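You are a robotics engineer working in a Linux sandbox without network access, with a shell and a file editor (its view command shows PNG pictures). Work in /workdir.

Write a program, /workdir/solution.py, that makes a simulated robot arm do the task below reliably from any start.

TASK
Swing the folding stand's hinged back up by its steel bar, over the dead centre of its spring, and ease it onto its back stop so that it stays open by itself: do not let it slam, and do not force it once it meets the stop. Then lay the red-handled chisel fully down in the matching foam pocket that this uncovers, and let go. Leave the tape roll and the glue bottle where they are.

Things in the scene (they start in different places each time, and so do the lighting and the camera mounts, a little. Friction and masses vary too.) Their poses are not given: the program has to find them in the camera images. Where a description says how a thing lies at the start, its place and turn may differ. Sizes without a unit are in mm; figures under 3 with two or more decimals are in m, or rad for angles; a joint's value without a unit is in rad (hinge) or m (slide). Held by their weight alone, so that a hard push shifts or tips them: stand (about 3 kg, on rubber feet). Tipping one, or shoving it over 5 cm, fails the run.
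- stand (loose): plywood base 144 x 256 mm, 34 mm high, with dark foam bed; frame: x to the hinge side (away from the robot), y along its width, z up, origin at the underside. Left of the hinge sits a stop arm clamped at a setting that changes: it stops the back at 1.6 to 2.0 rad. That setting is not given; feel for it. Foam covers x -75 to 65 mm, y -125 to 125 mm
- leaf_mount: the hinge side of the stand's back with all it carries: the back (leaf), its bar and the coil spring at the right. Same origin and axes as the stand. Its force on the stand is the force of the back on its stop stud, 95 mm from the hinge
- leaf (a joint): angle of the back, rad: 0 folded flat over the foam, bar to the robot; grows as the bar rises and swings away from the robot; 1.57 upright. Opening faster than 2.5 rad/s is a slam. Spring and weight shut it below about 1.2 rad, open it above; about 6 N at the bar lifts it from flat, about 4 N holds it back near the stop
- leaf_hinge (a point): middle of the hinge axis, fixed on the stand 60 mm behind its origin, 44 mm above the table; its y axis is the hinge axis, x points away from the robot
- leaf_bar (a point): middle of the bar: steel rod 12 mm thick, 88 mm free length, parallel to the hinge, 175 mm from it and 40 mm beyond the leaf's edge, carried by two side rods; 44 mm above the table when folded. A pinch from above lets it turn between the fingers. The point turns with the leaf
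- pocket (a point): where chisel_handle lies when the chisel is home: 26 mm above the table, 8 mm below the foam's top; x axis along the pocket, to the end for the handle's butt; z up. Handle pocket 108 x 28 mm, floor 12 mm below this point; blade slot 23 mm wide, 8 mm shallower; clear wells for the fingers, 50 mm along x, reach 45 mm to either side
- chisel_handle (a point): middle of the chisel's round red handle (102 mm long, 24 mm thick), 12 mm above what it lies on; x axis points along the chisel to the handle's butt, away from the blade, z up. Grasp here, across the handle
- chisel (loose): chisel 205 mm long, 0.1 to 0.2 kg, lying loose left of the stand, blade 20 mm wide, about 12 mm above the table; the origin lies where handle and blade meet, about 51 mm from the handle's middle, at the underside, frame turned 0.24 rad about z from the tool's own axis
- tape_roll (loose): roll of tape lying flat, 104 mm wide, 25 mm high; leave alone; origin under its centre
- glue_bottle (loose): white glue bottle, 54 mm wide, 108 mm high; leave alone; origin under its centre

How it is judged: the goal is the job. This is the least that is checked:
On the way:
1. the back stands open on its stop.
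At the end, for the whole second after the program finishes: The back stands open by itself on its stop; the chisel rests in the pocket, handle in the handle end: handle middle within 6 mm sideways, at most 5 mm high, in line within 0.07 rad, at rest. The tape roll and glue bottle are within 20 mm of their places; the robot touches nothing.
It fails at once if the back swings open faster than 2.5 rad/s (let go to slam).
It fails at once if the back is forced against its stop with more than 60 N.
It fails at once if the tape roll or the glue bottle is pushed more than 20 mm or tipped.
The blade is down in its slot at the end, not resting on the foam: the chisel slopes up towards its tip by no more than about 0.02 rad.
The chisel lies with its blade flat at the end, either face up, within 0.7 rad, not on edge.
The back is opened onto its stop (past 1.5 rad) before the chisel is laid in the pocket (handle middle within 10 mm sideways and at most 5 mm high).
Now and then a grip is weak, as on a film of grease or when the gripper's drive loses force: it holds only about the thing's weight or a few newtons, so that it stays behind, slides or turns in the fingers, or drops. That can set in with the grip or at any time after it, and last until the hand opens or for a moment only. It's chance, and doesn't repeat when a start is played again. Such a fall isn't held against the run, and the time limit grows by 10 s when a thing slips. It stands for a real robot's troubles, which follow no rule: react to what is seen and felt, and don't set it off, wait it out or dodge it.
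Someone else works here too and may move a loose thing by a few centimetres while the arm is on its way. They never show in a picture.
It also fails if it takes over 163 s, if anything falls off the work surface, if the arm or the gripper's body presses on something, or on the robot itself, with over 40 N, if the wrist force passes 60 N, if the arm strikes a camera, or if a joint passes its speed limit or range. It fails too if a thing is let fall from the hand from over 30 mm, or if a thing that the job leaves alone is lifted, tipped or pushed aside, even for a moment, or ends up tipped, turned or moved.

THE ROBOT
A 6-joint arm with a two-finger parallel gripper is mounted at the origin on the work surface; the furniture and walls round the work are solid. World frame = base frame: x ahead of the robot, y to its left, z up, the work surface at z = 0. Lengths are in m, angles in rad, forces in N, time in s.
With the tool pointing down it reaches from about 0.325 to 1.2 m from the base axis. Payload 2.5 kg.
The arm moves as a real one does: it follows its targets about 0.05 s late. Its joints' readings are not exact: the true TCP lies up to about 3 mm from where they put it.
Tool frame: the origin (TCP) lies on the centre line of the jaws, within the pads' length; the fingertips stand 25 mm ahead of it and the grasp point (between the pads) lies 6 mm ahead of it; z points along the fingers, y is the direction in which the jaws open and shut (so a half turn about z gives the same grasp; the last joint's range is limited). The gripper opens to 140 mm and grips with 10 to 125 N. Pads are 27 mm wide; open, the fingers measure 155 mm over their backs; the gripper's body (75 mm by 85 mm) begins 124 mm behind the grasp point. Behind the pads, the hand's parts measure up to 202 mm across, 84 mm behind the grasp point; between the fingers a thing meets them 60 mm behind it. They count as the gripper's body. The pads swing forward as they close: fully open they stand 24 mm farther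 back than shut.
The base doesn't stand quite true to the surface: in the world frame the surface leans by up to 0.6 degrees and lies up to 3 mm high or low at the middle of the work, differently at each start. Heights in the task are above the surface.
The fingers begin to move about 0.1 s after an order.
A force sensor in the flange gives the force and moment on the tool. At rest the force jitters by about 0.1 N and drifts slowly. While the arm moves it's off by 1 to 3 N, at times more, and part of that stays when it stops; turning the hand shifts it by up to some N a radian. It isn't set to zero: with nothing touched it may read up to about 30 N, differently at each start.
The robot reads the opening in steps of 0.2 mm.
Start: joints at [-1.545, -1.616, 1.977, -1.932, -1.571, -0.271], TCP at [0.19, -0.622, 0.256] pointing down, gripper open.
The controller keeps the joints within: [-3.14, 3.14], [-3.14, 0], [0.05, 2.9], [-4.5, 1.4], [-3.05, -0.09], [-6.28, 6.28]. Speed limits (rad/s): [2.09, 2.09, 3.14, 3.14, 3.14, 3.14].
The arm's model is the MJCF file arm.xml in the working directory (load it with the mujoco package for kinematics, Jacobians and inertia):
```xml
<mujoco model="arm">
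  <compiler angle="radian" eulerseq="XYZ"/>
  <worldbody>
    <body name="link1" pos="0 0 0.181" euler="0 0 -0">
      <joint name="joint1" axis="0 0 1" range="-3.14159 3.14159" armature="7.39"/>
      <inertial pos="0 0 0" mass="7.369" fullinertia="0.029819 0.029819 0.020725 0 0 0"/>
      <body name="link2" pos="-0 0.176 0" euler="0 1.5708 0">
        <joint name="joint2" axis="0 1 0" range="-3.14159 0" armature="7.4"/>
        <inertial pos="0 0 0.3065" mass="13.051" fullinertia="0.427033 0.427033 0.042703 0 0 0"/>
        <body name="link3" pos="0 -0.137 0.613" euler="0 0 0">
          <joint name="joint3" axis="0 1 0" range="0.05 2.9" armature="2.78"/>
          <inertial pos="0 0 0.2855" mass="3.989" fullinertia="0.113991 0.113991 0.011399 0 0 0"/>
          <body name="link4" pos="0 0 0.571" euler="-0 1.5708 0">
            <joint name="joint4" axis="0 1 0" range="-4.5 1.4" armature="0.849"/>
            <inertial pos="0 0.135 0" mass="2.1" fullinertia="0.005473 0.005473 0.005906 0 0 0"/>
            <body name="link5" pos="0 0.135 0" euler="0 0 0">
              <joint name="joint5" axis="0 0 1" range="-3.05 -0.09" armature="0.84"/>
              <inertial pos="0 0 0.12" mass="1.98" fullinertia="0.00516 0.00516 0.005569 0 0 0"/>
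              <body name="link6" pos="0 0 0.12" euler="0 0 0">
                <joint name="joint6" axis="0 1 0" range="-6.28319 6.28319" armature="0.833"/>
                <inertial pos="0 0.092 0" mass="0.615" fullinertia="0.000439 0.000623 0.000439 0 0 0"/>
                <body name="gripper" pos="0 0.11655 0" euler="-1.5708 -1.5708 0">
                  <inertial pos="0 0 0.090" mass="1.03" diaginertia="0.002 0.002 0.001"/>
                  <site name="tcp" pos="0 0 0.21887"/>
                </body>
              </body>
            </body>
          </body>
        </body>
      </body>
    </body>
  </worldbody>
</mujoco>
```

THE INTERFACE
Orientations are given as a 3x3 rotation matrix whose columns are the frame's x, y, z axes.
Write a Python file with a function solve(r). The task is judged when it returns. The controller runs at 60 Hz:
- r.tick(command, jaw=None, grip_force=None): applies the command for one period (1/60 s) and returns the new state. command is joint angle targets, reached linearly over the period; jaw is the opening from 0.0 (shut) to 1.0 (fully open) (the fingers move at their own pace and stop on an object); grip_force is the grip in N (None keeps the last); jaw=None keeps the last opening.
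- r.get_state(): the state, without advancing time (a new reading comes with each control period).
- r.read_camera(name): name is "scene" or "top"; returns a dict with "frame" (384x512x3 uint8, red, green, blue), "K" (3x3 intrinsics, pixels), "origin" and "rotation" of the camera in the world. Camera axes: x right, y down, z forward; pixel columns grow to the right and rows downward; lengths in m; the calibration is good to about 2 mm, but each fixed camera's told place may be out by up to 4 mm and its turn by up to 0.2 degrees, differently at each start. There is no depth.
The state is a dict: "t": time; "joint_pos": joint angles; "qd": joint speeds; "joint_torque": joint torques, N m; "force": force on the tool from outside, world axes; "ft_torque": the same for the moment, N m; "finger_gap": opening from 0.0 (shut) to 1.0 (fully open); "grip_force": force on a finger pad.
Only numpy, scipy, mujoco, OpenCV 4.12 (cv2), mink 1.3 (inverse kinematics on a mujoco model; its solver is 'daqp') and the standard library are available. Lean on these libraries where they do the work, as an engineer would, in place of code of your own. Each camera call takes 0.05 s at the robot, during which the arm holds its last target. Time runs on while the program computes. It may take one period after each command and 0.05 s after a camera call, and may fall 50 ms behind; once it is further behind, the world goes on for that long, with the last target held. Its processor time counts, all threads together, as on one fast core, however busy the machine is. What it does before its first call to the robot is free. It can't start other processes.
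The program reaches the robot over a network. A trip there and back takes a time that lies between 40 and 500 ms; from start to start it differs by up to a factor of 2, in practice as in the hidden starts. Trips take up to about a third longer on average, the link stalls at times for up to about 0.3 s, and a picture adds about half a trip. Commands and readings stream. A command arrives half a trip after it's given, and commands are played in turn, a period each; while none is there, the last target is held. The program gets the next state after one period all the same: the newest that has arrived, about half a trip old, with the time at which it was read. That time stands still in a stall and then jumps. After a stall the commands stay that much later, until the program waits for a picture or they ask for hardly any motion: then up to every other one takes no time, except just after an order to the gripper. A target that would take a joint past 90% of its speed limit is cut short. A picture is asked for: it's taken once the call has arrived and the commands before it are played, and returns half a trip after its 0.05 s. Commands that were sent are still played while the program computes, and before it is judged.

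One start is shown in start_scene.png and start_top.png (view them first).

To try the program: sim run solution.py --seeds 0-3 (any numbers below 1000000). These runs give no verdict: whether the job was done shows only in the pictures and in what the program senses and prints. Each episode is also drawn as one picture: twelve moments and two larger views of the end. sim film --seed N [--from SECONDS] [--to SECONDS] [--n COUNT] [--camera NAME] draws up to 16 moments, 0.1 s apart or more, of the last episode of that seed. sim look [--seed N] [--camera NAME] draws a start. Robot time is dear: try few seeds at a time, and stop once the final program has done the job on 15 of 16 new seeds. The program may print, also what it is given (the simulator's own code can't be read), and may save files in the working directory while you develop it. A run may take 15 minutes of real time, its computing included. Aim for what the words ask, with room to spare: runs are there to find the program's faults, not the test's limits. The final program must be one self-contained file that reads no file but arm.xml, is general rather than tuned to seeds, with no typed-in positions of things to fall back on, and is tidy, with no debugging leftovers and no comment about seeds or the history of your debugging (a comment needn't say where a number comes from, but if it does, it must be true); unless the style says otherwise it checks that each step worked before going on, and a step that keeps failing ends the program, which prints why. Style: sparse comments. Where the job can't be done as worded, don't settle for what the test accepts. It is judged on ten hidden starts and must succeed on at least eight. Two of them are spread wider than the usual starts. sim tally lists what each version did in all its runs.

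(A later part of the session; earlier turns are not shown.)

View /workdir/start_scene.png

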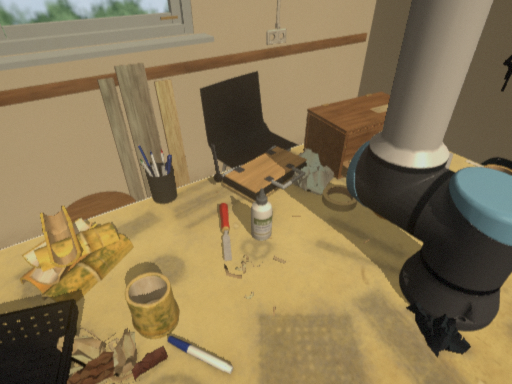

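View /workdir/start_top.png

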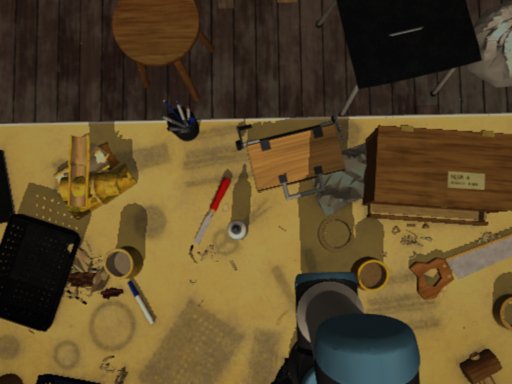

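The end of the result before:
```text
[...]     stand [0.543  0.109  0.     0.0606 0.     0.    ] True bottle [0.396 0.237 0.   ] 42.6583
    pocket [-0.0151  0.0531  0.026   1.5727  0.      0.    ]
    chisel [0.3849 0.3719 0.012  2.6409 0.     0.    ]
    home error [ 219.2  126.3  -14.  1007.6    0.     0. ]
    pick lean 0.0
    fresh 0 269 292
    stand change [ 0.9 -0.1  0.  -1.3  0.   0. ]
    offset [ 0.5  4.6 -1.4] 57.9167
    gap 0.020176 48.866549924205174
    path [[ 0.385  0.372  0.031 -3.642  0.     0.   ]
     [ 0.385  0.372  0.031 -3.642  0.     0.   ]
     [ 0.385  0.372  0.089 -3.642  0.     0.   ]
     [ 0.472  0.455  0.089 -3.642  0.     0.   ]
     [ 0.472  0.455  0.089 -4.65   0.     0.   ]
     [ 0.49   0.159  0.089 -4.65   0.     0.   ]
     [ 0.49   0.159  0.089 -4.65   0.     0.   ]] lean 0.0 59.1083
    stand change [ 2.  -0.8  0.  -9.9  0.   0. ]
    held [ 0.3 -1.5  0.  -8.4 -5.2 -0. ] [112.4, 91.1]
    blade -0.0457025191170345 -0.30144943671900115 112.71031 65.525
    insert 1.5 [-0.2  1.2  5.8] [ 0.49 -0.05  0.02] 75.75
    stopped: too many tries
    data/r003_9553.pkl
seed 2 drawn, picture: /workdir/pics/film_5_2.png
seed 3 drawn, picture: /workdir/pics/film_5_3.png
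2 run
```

```bash
cd /workdir; cat > show.py <<'E'
from solution import *; from plot import plot
import pickle,sys,glob
D=pickle.load(open(glob.glob(f'data/r{int(sys.argv[1]):03d}*')[0],'rb')); tags=[l[0] for l in D['log']]; L=np.array([l[1] for l in D['log']])
t0,t1=(float(sys.argv[2]),float(sys.argv[3])) if len(sys.argv)>2 else (0,999)
k=np.where((L[:,0]>=t0)&(L[:,0]<=t1))[0]; Z0=L[0]; Lk=L[k]
plot(Lk[:,0],[('F',Lk[:,10:13]-Z0[10:13]),('M',Lk[:,13:16]-Z0[13:16]),('gap,grip',np.minimum(Lk[:,16:18],60)),('pos',Lk[:,7:10])],[tags[i] for i in k],'a.png')
S=[s for s in D['shots'] if t0<=L[s['i']-1,0]<=t1]; ims=[]
for s in S:
    c=s['shot']; p=(np.array([.53,.2,.04])-c['origin'])@c['rotation']@c['K'].T; u,v=(p[:2]/p[2]).astype(int)
    im=cv2.resize(c['frame'][v-65:v+65,u-85:u+75,::-1],None,fx=3,fy=3,interpolation=cv2.INTER_CUBIC); im=(255*(im/255)**.75).astype('u1')
    cv2.putText(im,f"{L[s['i']-1,0]:.0f} {tags[s['i']-1]}",(3,15),0,.5,(255,255,255)); ims.append(im)
while len(ims)%4: ims.append(ims[0]*0)
cv2.imwrite('b.png',np.vstack([np.hstack(ims[i:i+4]) for i in range(0,len(ims),4)]))
E
python show.py 4
```

View /workdir/a.png

View /workdir/b.png

View /workdir/pics/film_5_2.png

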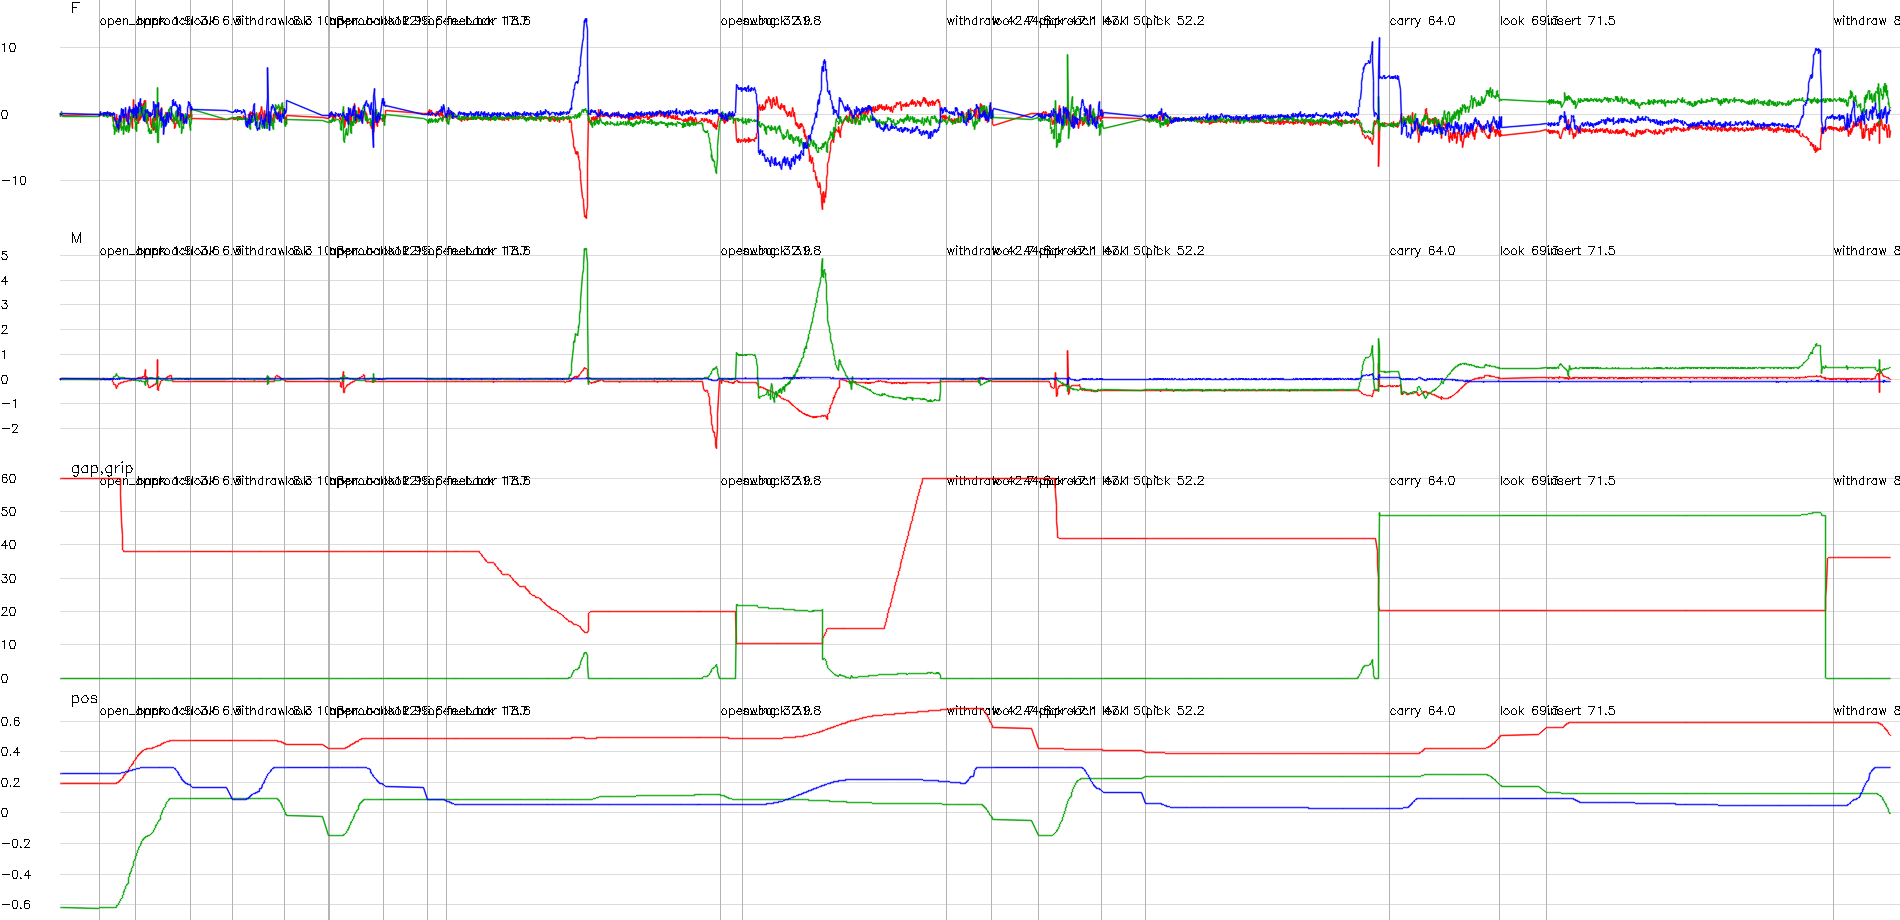

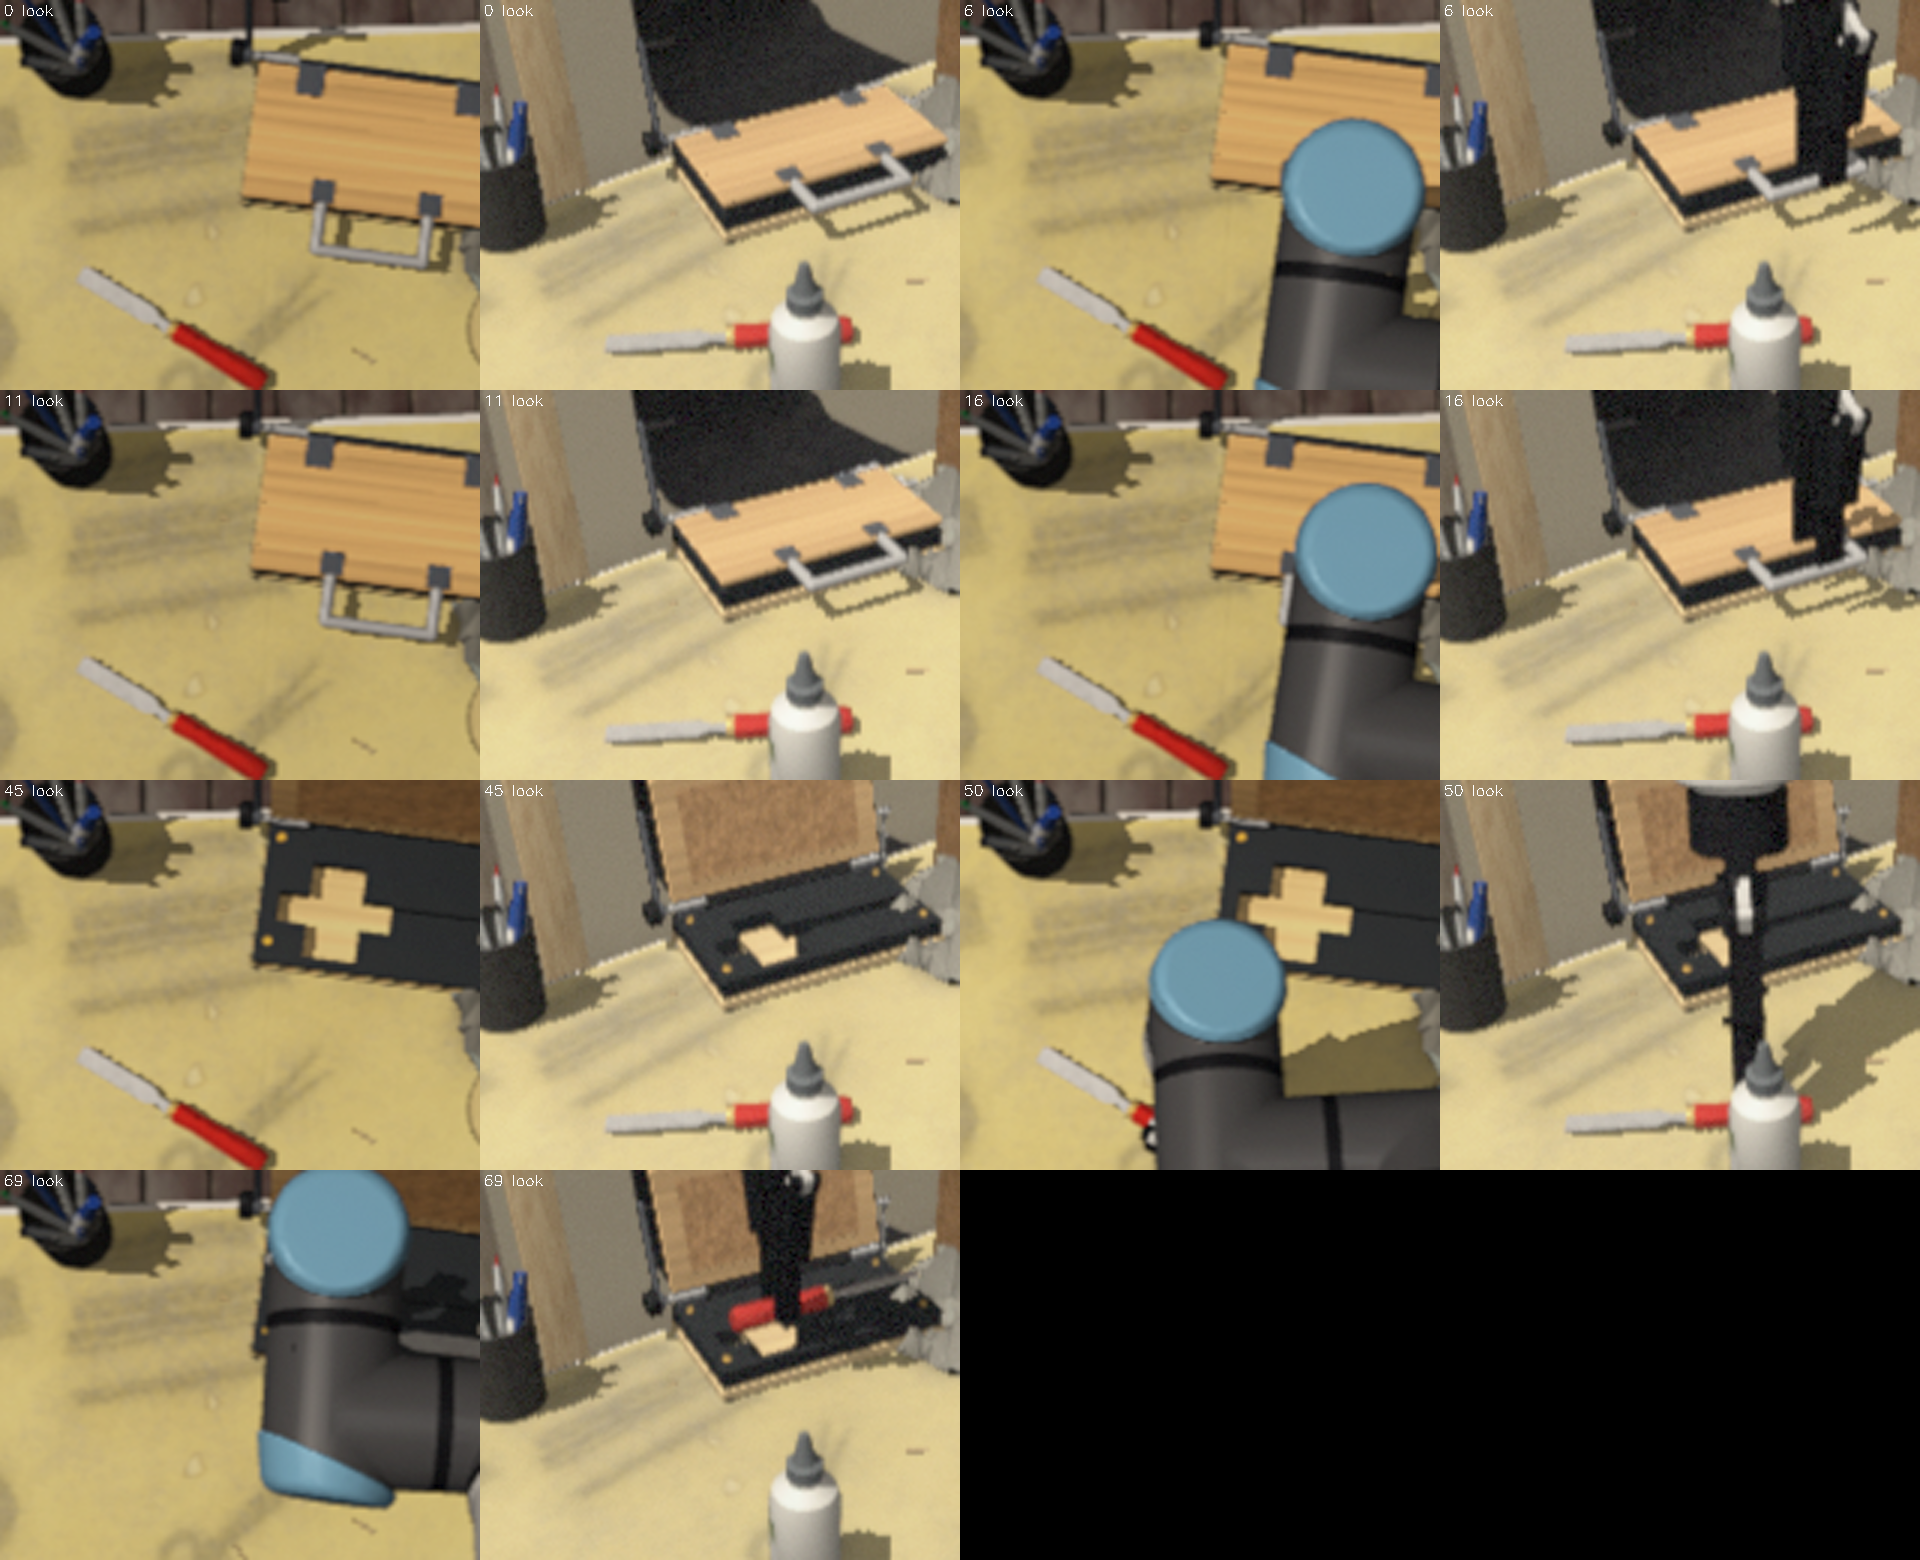

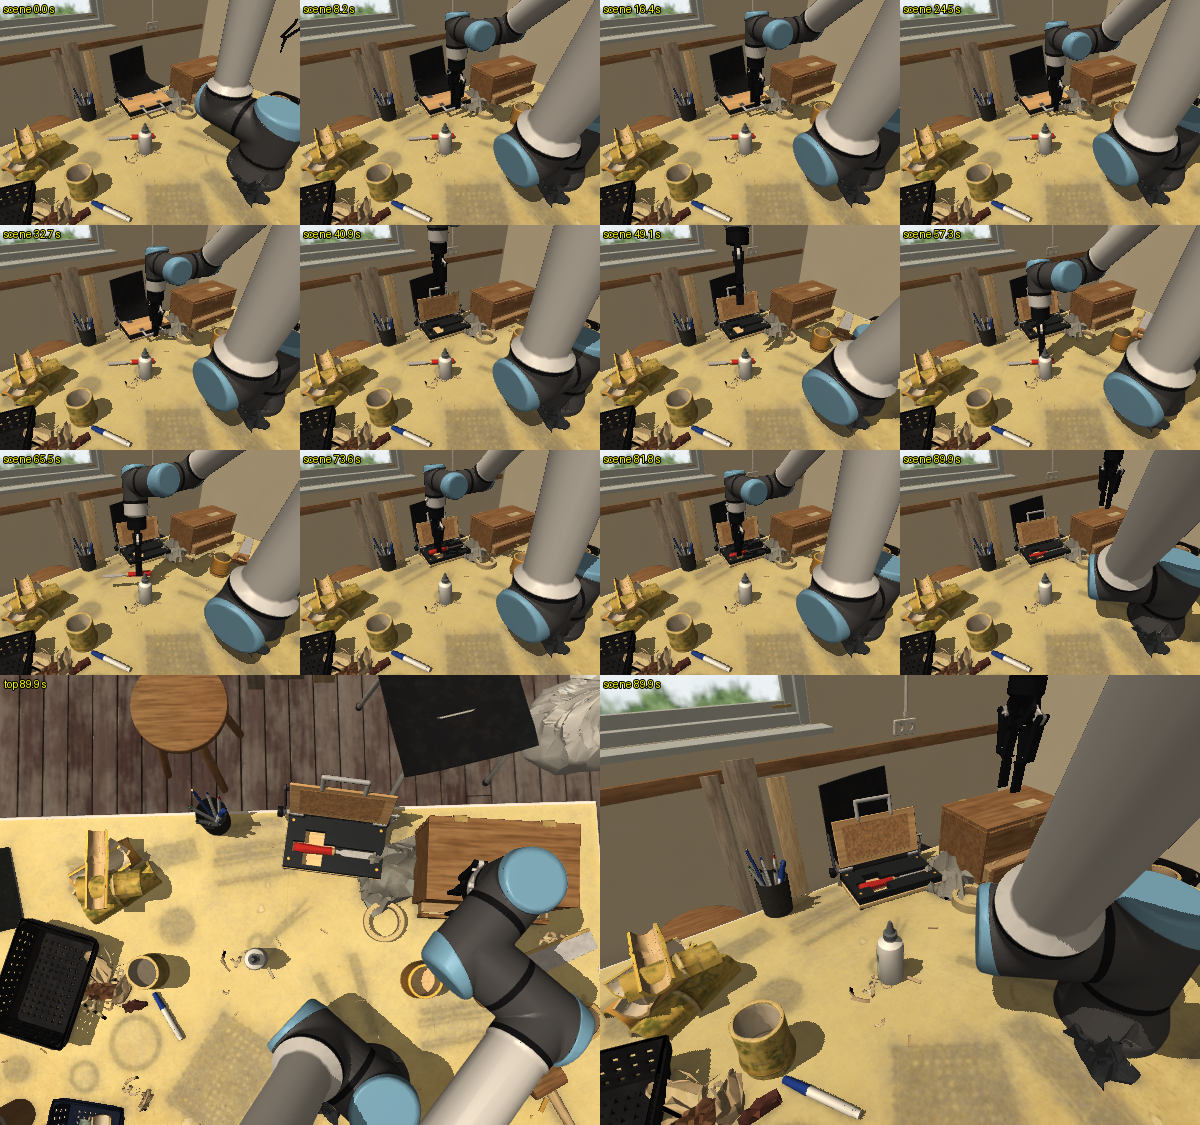

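```bash
cd /workdir; cp solution.py v1.py; python - <<'E'
s=open('solution.py').read()
def rep(a,b):
    global s
    assert s.count(a)==1,(a,s.count(a)); s=s.replace(a,b)
def between(a,b,new):
    global s
    i=s.index(a); j=s.index(b,i) if b else len(s); s=s[:i]+new+s[j:]
rep("from collections import deque","from collections import Counter, deque")
rep("DEADLINE = 160.0\n","TIME_LIMIT, SLIP_ALLOWANCE = 162.0, 10.0\n")
rep("HANDLE_RADIUS, BLADE_TIP = 12 * MM, 154 * MM","HANDLE_RADIUS = 12 * MM")
rep("BAR_GAP, PICK_GAP, RELEASE_GAP = 38 * MM, 42 * MM, 36 * MM","BAR_GAP, PICK_GAPS, RELEASE_GAP = 38 * MM, (42 * MM, 32 * MM), 36 * MM")
rep("dot(50, 112), dot(-50, 112)","dot(45, 112), dot(-55, 112)")
rep('''class GiveUp''','''class Slip(Retry):
    """Something slipped in the fingers."""


class GiveUp''')
between("BLADE = outline","\n\ndef edge_score","")
between("def dots_score","def best_of",'''def foam_score(view, pose, span):
    return (edge_score(view, view.red, DOTS, pose, min(span, 4 * MM)) / DOTS.shape[1]
            + wall_score(view, view.red, FOAM, pose, span) / FOAM.shape[1])


def pocket_score(view, pose, span):
    return wall_score(view, np.log(view.red + 5), POCKET, pose, span) / POCKET.shape[1]


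def chisel_score(view, pose, span):
    """Silhouette of the round red handle and of the flat grey blade."""
    centre = pose[..., None, :3]
    axis, flat, face = np.moveaxis(axes(pose)[..., None, :, :], -1, 0)
    ray = centre - view.origin
    side = np.cross(axis, ray / np.linalg.norm(ray, axis=-1, keepdims=True))
    sine = np.linalg.norm(side, axis=-1, keepdims=True)
    side, bulge = side / sine, 10 * np.sqrt(1 - sine ** 2) / sine
    width = 10 * abs((flat * side).sum(-1, keepdims=True)) + 1.2 * abs((face * side).sum(-1, keepdims=True))

    def flanks(image, first, last, count, half):
        spine = centre + np.linspace(first, last, count)[:, None] * MM * axis
        return sum(view.step(image, spine + sign * half * MM * side, -sign * side, span) for sign in (1, -1))

    def end(image, at, half, inward):
        line = centre + (at * axis + np.linspace(-0.7, 0.7, 8)[:, None] * half * side) * MM
        return view.step(image, line, inward * axis, span)

    handle = (flanks(view.redness, -44, 46, 24, 11.5) + end(view.redness, 51 + bulge, 10, -1)
              + end(view.redness, -48.5 - bulge, 10, 1))
    blade = (flanks(view.blue, -150, -82, 22, width) + flanks(view.blue, -70, -58, 4, 4)
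             + end(view.blue, -154, width, 1))
    return 1.5 * handle + blade / 64


''')
between("def find_pocket","def find_bottle",'''def find_pocket(top, stand):
    """The pocket's pose in the stand's frame; its blade slot runs to the side that has room."""
    poses = around(compose(stand, pose_of(yaw=np.pi / 2)),
                   {X: np.arange(-80, 81, 4) * MM, Y: np.arange(-32, 49, 4) * MM, YAW: [-0.1, 0, 0.1]})
    seen = refine(pocket_score, [top], best_of(pocket_score, [top], poses, 5 * MM))
    if pocket_score(top, seen, 4 * MM) < 0.4:
        raise Retry('the pocket is not in sight')
    pocket = relative(stand, seen) + pose_of(z=POCKET_Z)
    if abs(pocket[YAW] - np.pi / 2) < 0.04:  # square to the stand, whose heading is known better
        pocket[YAW] = np.pi / 2
    pocket[YAW] -= np.pi * (pocket[Y] < 0)
    return pocket


def find_chisel(top, scene, stand):
    views = [top, scene]
    image, grid = top.plan(top.redness, HANDLE_RADIUS, 2 * MM)
    _, labels, stats, _ = cv2.connectedComponentsWithStats(np.uint8(image > 0.36))
    found = []
    for label in 1 + np.flatnonzero(stats[1:, cv2.CC_STAT_AREA] > 150):
        blob = grid[labels == label]
        centre = blob.mean(0)
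        axis = np.linalg.svd(blob - centre, full_matrices=False)[2][0]
        found.append(around(pose_of(*centre, np.arctan2(axis[Y], axis[X])),
                            {X: np.arange(-30, 31, 3) * MM, YAW: np.add.outer([0, np.pi], [-0.04, 0, 0.04]).ravel()}))
    if not found:
        raise Retry('the chisel is not in sight')
    chisel = refine(chisel_score, [top], best_of(chisel_score, [top], np.vstack(found), 4 * MM))
    if chisel_score(top, chisel, 3 * MM) < 25:
        raise Retry('the chisel is not in sight')
    if over_stand(stand, to_bench(chisel, np.outer(np.linspace(-0.145, 0.045, 20), [1, 0, 0]))).any():
        poses = np.array([np.r_[top.at_height(chisel[:3], z), chisel[YAW], pitch, 0]
                          for z in np.arange(12, 60, 3) * MM for pitch in np.arange(-0.4, 0.41, 0.04)])
        chisel = refine(chisel_score, views, best_of(chisel_score, views, poses, 4 * MM), (X, Y, Z, YAW, PITCH))
    return chisel


def find_roll(views, chisel):
    """How far the blade is turned from flat, by its width in each view; 0 unless that is clear."""
    rolls = np.linspace(-1.5, 1.5, 21)
    scores = 0
    for view in views:
        seen = refine(chisel_score, [view], chisel, (X, Y, YAW), [3 * MM])
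        scores = scores + chisel_score(view, seen + np.outer(rolls, pose_of(roll=1)), 2 * MM)
    print('rolls', (scores - scores[10]).round(0))
    return rolls[scores.argmax()] if scores.max() > scores[abs(rolls) < 0.35].max() + 3 else 0.0


def find_held_chisel(views, gripped):
    """The chisel in the hand: as `gripped`, unless it is clearly seen to have slid or tilted."""
    def total(pose):
        return sum(chisel_score(view, pose, 3 * MM) for view in views)

    poses = around(gripped, {X: np.arange(-40, 41, 4) * MM, Z: [-6 * MM, 0], PITCH: np.arange(-1.2, 0.31, 0.04)})
    seen = refine(chisel_score, views, best_of(chisel_score, views, poses, 4 * MM), (X, Z, PITCH))
    change = relative(gripped, seen)
    print('held', (change * 1000).round(1), total(seen).round(), total(gripped).round())
    if total(seen) < 1.1 * total(gripped):
        return gripped
    return compose(gripped, change * (abs(change) > [2.5 * MM, 1, 4 * MM, 1, 0.03, 1]))


''')
between("def over_stand","\n\n# ------",'''def over_stand(stand, points, margin=0.0):
    local = to_local(stand, points)
    return (abs(local[:, X] + 5 * MM) < 72 * MM + margin) & (abs(local[:, Y]) < 128 * MM + margin)


def ground_under(points, stand, pocket):
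    """Height of the bench, the foam or the floor of the finger wells under each point."""
    in_wells = np.all(abs(to_local(pocket, points)[:, :2]) < [23 * MM, 43 * MM], 1)
    return np.where(in_wells, FLOOR_Z, np.where(over_stand(stand, points, 2 * MM), FOAM_Z, 0))
''')
between("def stand_points","def hand_boxes",'''def along_chains(stand, chains):
    points = [np.linspace(a, b, int(np.linalg.norm(np.subtract(a, b)) / 14) + 2)
              for chain in chains for a, b in zip(chain, chain[1:])]
    return to_bench(stand, np.vstack(points) * MM)


def base_points(stand):
    return along_chains(stand, [[(67, 128, 34), (-77, 128, 34), (-77, -128, 34), (67, -128, 34), (67, 128, 34)]])


def back_points(stand, angle):
    """The stop arm with its knob, and the back standing open at `angle`."""
    def at(radius, y):
        return 58 - radius * np.cos(angle), y, 44 + radius * np.sin(angle)

    return along_chains(stand, [[(48, 156, 44), (72, 156, 44), (72, 140, 32), (48, 140, 32), (48, 140, 56)],
                                [at(0, 142), at(105, 142), at(105, 105)],
                                [at(0, 125), at(135, 125), at(135, -125), at(0, -125)],
                                [at(70, 125), at(70, -125)], [at(181, 56), at(181, -56)]])


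def fingertips(hand, gap):
    half = gap / 2 + PAD_THICK
    return to_bench(hand, list(product((-PAD_WIDTH / 2, PAD_WIDTH / 2), (-half, half), [-tip_reach(gap)])))


''')
between("def choose_lean","def sweep",'''def hand_at(target, lean, depth):
    """The hand pose, rolled by `lean`, that has the target's origin `depth` ahead of the TCP."""
    return compose(np.r_[target[:ROLL], lean], pose_of(z=depth))


def choose_lean(target, depth, gap, obstacles, most=0.25):
    """The lean nearest to the target's own roll that keeps the hand clear, and the room it leaves."""
    leans = np.linspace(-most, most, 11)
    room = clearance(np.array([hand_at(target, lean, depth) for lean in leans]), hand_boxes(gap), obstacles)
    best = np.argmax(np.minimum(room, 12 * MM) - 8 * MM * abs(leans - target[ROLL]))
    return leans[best], room[best]


''')
rep("return [low] + min(plans, key=lambda plan: plan[0])[1]","return [low] + min(plans, key=lambda plan: plan[0])[1]")
rep("        self.offset, self.zero = np.zeros(3), np.zeros(6)\n","        self.deadline = TIME_LIMIT\n        self.offset, self.zero, self.peak = np.zeros(3), np.zeros(6), np.zeros(3)\n")
rep("- self.zero, 2)\n","- self.zero, 2)\n        self.peak = max(self.peak, self.force, key=np.linalg.norm)\n")
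rep("self.time > DEADLINE","self.time > self.deadline")
rep("turn_rate=1.8","turn_rate=1.4")
rep("        direction, sent = np.r_[way / length, 0, 0, 0], 0.0\n","        direction, sent = np.r_[way / length, 0, 0, 0], 0.0\n        self.peak = np.zeros(3)\n")
rep('''        self.stand = self.pocket = self.bottle = self.stop_angle = None
        self.calibrated = self.surface_known = False

    def look(self):
        self.arm.hold(0.1)
        views = View(self.robot.read_camera('top')), View(self.robot.read_camera('scene'), self.scene_shift)
''','''        self.stand = self.pocket = self.bottle = None
        self.stop_angles = [1.6, 2.0]
        self.calibrated = self.bench_felt = self.handled = self.floor_felt = False

    def look(self, names=('top', 'scene')):
        self.arm.hold(0.1)
        views = [View(self.robot.read_camera(name), self.scene_shift * (name == 'scene')) for name in names]
''')
between("        if self.stand is not None:\n            stand = track","    def stand_moved",'''        shut = find_shut_stand(top)
        opened = track(foam_score, [top], shut if self.stand is None else self.stand)
        shut_score, open_score = leaf_score(top, shut, 3 * MM), foam_score(top, opened, 3 * MM)
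        print('scores', shut_score, open_score)
        if max(shut_score, open_score) < 25:
            raise Retry('the stand is not in sight')
        is_open = open_score > shut_score
        self.stand, score = (opened, foam_score) if is_open else (shut, leaf_score)
        if not is_open:
            self.scene_shift += (shut - refine(leaf_score, [scene], shut, (X, Y), (9 * MM, 3 * MM)))[:3]
        return views, is_open

''')
rep("lean = choose_lean(bar, depth, BAR_GAP, bottle_points(self.bottle), most=0.15)\n","""lean, room = choose_lean(bar, depth, BAR_GAP, bottle_points(self.bottle), most=0.2)
        if room < -3 * MM:
            raise Retry('the glue bottle leaves no room for the hand at the bar')
""")
rep("loose_from, hand_over, slack = 0.75,","loose_from, hand_over, slack = 0.65,")
rep("[0, 4 * MM, 6.5 * MM, -8 * MM]","[0, 3.5 * MM, 6 * MM, -8 * MM]")
rep('''            arm.tick(hand(angle) + ahead * loose * slack / 2 * (1 - ease((angle - 1.1) / 0.3)),
                     gap=BAR_THICK + slack * loose if loose else None)
''','''            arm.tick(hand(angle), gap=BAR_THICK + slack * loose if loose else None)
''')
rep("raise Retry('the bar slipped","raise Slip('the bar slipped")
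rep("        loaded_at = None\n","        loaded_at, reached = arm.time, 0.0\n")
rep("self.stop_angle = np.arccos(","reached = np.arccos(")
rep('''            elif loaded_at and self.stop_angle > 1.53 and arm.time > loaded_at + 0.3:
                print(f'the back met its stop at {self.stop_angle:.2f} rad')
''','''            elif reached > 1.53 and arm.time > loaded_at + 0.3:
                self.stop_angles = [reached]
                print(f'the back met its stop at {reached:.2f} rad')
''')
between("    # ---- laying the chisel",None,'''    # ---- laying the chisel

    def tall_things(self):
        return np.vstack([bottle_points(self.bottle)] + [back_points(self.stand, a) for a in self.stop_angles])

    def lay_chisel(self, chisel, top, scene):
        clutter = find_clutter(top, self.stand, self.bottle)
        held = self.pick(chisel, scene)
        self.carry(held, clutter)
        self.insert(*self.aim(held))

    def pick(self, chisel, scene):
        """Grip the handle with the fingertips just clear of the ground; returns its pose in the hand."""
        arm = self.arm
        chisel[YAW] = nearest(chisel[YAW], -np.pi / 2)
        on_bench = chisel[Z] == HANDLE_RADIUS
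        obstacles = np.vstack([self.tall_things(), base_points(self.stand)]) if on_bench else self.tall_things()
        depth = TIP - HANDLE_RADIUS + 1 * MM
        for gap in PICK_GAPS:
            lean, room = choose_lean(chisel, depth, gap, obstacles)
            if room > 4 * MM:
                break
        if room < -3 * MM:
            raise Retry('there is no room for the hand at the chisel')
        print('pick lean', lean, gap, room)
        grasp = hand_at(chisel, lean, depth)
        tips = fingertips(grasp, gap)
        landing = np.max(ground_under(tips, self.stand, compose(self.stand, self.pocket)) - tips[:, Z])
        arm.tick(gap=gap, force=10)
        self.approach(compose(grasp, pose_of(z=max(landing, 0) + 40 * MM)))
        views = self.look()
        if newly_red(scene, views[1]):
            raise Retry('the chisel was moved')
        if self.stand_moved(foam_score, views) is not None:
            raise Retry('the stand was moved')

        margin = 3 * MM if self.bench_felt else 8 * MM
        start = max(landing + margin, 0)
        end = landing - margin - MM if on_bench else -1 * MM
        arm.move(grasp + pose_of(z=start), 0.06)
        arm.tare()
        felt = arm.creep(np.array([0, 0, end - start]), 0.7 * MM, lambda: arm.force[Z] > 2.5)
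        if on_bench:
            if not felt:
                raise Retry('the bench was not felt')
            arm.calibrate(np.array([0, 0, arm.pose[Z] - grasp[Z] - landing]))
            self.bench_felt = True
        print('offset', (arm.offset * 1000).round(1), felt, arm.time)
        if felt:
            arm.move(arm.pose + pose_of(z=max(1 * MM, 2.3 * MM - 9 * MM * abs(lean))))
        self.handled, self.floor_felt = True, False
        arm.jaws(0, 40)
        if not 18 * MM < arm.gap < 28 * MM:
            arm.jaws(gap)
            raise Retry('the handle is not in the fingers')
        return relative(arm.pose, chisel) * [0, 0, 1, 0, 0, 1]

    def hand_for(self, place, held):
        """The hand pose that holds the chisel level at `place`, as flat as the open back allows."""
        target = np.r_[place[:3], nearest(place[YAW], self.arm.pose[YAW]), np.clip(-held[PITCH], -0.35, 0.35),
                       -held[ROLL]]
        lean, _ = choose_lean(target, -held[Z], RELEASE_GAP, back_points(self.stand, min(self.stop_angles)), 0.3)
        return compose(np.r_[target[:ROLL], lean], pose_of(*-held[:3]))

    def show_pose(self, held):
        """Above the foam in front of the pocket, well clear of the back."""
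        return self.hand_for(compose(self.stand, np.r_[-50 * MM, self.pocket[Y], SHOW_Z, self.pocket[3:]]), held)

    def check_grip(self):
        if self.arm.gap < 15 * MM:
            self.arm.tick(gap=RELEASE_GAP)
            raise Slip('the chisel slipped from the fingers')

    def see_held(self, held, views):
        self.check_grip()
        return relative(self.arm.pose, find_held_chisel(views, compose(self.arm.pose, held)))

    def carry(self, held, clutter):
        """Take the chisel to the show pose; if it droops or snags on the way, put it back down."""
        arm = self.arm
        start = arm.pose
        path = plan_carry(start, self.show_pose(held), -held[Z], self.stand,
                          np.vstack([self.tall_things(), base_points(self.stand)]), self.bottle, clutter)
        print('path', np.round(path, 3)[[1, 4]], arm.time)
        arm.zero = np.mean(arm.wrenches, 0)

        def watch():
            self.check_grip()
            if index > 2 and np.linalg.norm(arm.moment) > 3.5:
                raise Slip('the chisel snagged on the way')

        try:
            for index, pose in enumerate(path):
                travelled = np.abs(pose - arm.pose).max() > 1e-6
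                arm.move(pose, 0.14, 1.4, watch)
                if index in (2, 4) and travelled and self.see_held(held, self.look(['scene']))[PITCH] < -0.15:
                    raise Slip('the chisel drooped in the fingers')
        except Slip:
            if arm.gap > 15 * MM:
                for pose in path[index - 1:1:-1] + [path[1] + pose_of(z=6 * MM)]:
                    arm.move(pose, 0.14)
                arm.jaws(PICK_GAPS[0])
            raise

    def aim(self, held):
        """A last look at the stand and the grip; returns the hand pose that lays the chisel home."""
        for _ in range(3):
            views = self.look()
            seen = self.see_held(held, views)
            stand = self.stand_moved(foam_score, views)
            if stand is None:
                break
            self.stand = stand
            self.arm.move(self.show_pose(held), 0.1, watch=self.check_grip)
        seen[X] = np.clip(seen[X], -40 * MM, 40 * MM)
        pocket = compose(self.stand, self.pocket)
        home = self.hand_for(pocket, seen)
        tips = fingertips(home, 2 * HANDLE_RADIUS)
        return home, max(0, np.max(ground_under(tips, self.stand, pocket) - tips[:, Z]))

    def insert(self, home, short):
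        """Lower the chisel until it, or the fingertips `short` before it, is felt to land."""
        arm = self.arm
        along, aside = np.array([np.cos(home[YAW]), np.sin(home[YAW])]), np.array([-np.sin(home[YAW]), np.cos(home[YAW])])
        arm.move(np.r_[home[:2], arm.pose[Z], home[3:]], 0.1, watch=self.check_grip)
        arm.move(home + pose_of(z=max(24 * MM, short + 6 * MM)), 0.08, watch=self.check_grip)
        arm.tare()

        def touched():
            self.check_grip()
            return arm.force[Z] > 3 or np.linalg.norm(arm.moment) > 0.4

        # Shifts (along, aside) to try when the butt lands on the rim, and when the blade end does.
        butt_tries = [(-2.5, 0), (-5, 0), (-7.5, 0)]
        blade_tries = [(2, 0), (1, 2), (1, -2), (4.5, 0), (2, 4), (2, -4), (4.5, 2), (4.5, -2)]
        centre = home[:2]
        for _ in range(10):
            for lead, level in ((2.0 * MM, 4 * MM), (0.9 * MM, -5 * MM)):
                way = home[Z] + short + level - arm.pose[Z]
                if way < -0.3 * MM and arm.creep(np.array([0, 0, way]), lead, touched):
                    break
            height = arm.pose[Z] - home[Z]
            arm.move(arm.pose + pose_of(z=1.5 * MM))
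            print('insert', round(height * 1000, 1), round(short * 1000, 1), (arm.force @ axes(home)).round(1), (arm.moment @ axes(home)).round(2), arm.time)
            if height < short + 4 * MM:
                self.floor_felt = short < 3 * MM
                break
            arm.settle()
            print('peak', (arm.peak @ axes(home)).round(1))
            push = np.linalg.norm(arm.peak[:2])
            tries = butt_tries if height > 14 * MM else blade_tries
            if push > max(2.0, 0.7 * arm.peak[Z]):
                spot = centre = arm.pose[:2] + 1.5 * MM * arm.peak[:2] / push
            elif tries:
                a, b = tries.pop(0)
                spot = centre + (a * along + b * aside) * MM
            else:
                break
            if arm.time > arm.deadline - 12:
                break
            arm.move(np.r_[spot, arm.pose[2:]])
            arm.tare()
        arm.jaws(RELEASE_GAP, 10)

    def is_home(self, chisel):
        error = relative(compose(self.stand, self.pocket), chisel)
        print('home error', (error * 1000).round(1))
        limits = [6 * MM, 4 * MM, 6 * MM, 0.04, 0.045, 0.7] if self.floor_felt else [5 * MM, 3 * MM, 4 * MM, 0.025, 0.025, 0.7]
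        return np.all(abs(error) < limits)

    def step(self):
        """Look, and do what is next; True once nothing is left to do."""
        (top, scene), is_open = self.survey()
        print('stand', self.stand.round(4), is_open, 'bottle', self.bottle.round(3), self.arm.time)
        if not is_open:
            self.open_back()
            return False
        if self.pocket is None:
            self.pocket = find_pocket(top, self.stand)
            print('pocket', self.pocket.round(4))
        chisel = find_chisel(top, scene, self.stand)
        roll = find_roll([top, scene], chisel)
        if self.handled:
            chisel[ROLL] = roll
        print('chisel', chisel.round(4))
        if self.is_home(chisel):
            return True
        if self.arm.time > self.arm.deadline - 25:
            raise GiveUp('the chisel is not in its pocket and there is no time for another try')
        self.lay_chisel(chisel, top, scene)
        return False

    def run(self):
        troubles = Counter()
        while True:
            try:
                if self.step():
                    return
            except Retry as trouble:
                print(f'{self.arm.time:.0f} s: {trouble}')
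                troubles[str(trouble)] += 1
                if isinstance(trouble, Slip):
                    self.arm.deadline = TIME_LIMIT + SLIP_ALLOWANCE
            self.withdraw()
            for reason, count in troubles.items():
                if count >= 4:
                    raise GiveUp(f'{reason}, {count} times')


def solve(r):
    try:
        Job(r).run()
        print('done: the back is open and the chisel is in its pocket')
    except GiveUp as reason:
        print(f'stopped: {reason}')
''')
rep("def find_bottle",'''def newly_red(before, after):
    """Whether red shows where it did not before. The hand can only hide the handle, never add to it."""
    fresh = (after.redness > 0.42) & (cv2.dilate(np.uint8(before.redness > 0.34), np.ones((3, 3))) == 0)
    return cv2.erode(np.uint8(fresh), np.ones((2, 2))).sum() > 2


def find_bottle''')
rep("        self.stand, score = (opened, foam_score) if is_open else (shut, leaf_score)\n","        self.stand = opened if is_open else shut\n")
open('solution.py','w').write(s)
E
cat > t5.py <<'E'
from solution import *
import pickle,glob,time,sys
np.set_printoptions(suppress=True,linewidth=200)
for f in sorted(glob.glob('data/r*')):
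    D=pickle.load(open(f,'rb')); S=D['shots']; print(f); st=None
    for a,b in zip(S[::2],S[1::2]):
        top,scene=View(a['shot']),View(b['shot'],b['shift']); t=time.time()
        if a['pose'][2]>.25:
            sh=find_shut_stand(top); op=track(foam_score,[top],sh if st is None else st); s1,s2=leaf_score(top,sh,3*MM),foam_score(top,op,3*MM)
            st=op if s2>s1 else sh; print(' survey',round(s1),round(s2),st.round(4),round(time.time()-t,2))
            if s2>s1:
                print(' pocket',find_pocket(top,st).round(4)); ch=find_chisel(top,scene,st); print(ch.round(4),find_roll([top,scene],ch))
                print(' scene-vs-top',(1000*relative(st,refine(foam_score,[scene],st))).round(1))
        elif a['pocket'] is not None:
            print(' track',(1000*relative(st,track(foam_score,[top,scene],st))).round(1))
    g=compose(a['pose'],pose_of(z=-.0143 if a['pose'][2]<.092 else -.02)); find_held_chisel([top,scene],g); find_held_chisel([scene],g)
E
python t5.py
```

```text
data/r003_9553.pkl
 survey 104 43 [0.5591 0.0881 0.     0.063  0.     0.    ] 0.85
 survey 108 47 [0.5465 0.1089 0.     0.0632 0.     0.    ] 0.38
 survey 26 173 [0.5473 0.1096 0.     0.061  0.     0.    ] 0.42
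 pocket [-0.0195  0.0528  0.026   1.5708  0.      0.    ]
rolls [-46. -35. -15.   4.  14.  15.  10.   4.   0.   1.   0.   2.   7.  14.  15.   8.  -9. -29. -44. -50. -50.]
[0.3847 0.372  0.012  2.6432 0.     0.    ] -0.75
 scene-vs-top [ 5.7 -2.2  0.  -0.2  0.   0. ]
 track [ 1.4 -0.3  0.  -0.4  0.   0. ]
 track [ 2.6 -0.9  0.  -8.9  0.   0. ]
held [ -0.3  -0.    3.8   0.  -21.3  -0. ] 183.0 172.0
held [  1.3  -0.    4.1  -0.  -26.1  -0. ] 97.0 85.0
data/r004_5366.pkl
 survey 110 34 [ 0.5858  0.0793  0.     -0.1606  0.      0.    ] 0.37
 survey 112 39 [ 0.6024  0.0704  0.     -0.1611  0.      0.    ] 0.38
 survey 28 212 [ 0.603   0.0706  0.     -0.1621  0.      0.    ] 0.41
 pocket [-0.0201  0.0521  0.026   1.5708  0.      0.    ]
rolls [-28. -26. -24. -22. -20. -20. -13.  -8.  -3.   0.   0.  -6. -10. -13. -14. -16. -22. -30. -36. -37. -33.]
[0.3843 0.2426 0.012  4.1499 0.     0.    ] 0.0
 scene-vs-top [ 6.2 -2.4  0.  -1.8  0.   0. ]
 track [ 1.7 -0.7  0.  -4.5  0.   0. ]
 track [ 3.1 -1.3  0.  -5.3  0.   0. ]
held [ -0.6  -0.    4.7  -0.  -21.3   0. ] 64.0 49.0
held [ -1.2  -0.    4.9  -0.  -22.7   0. ] 43.0 29.0
```

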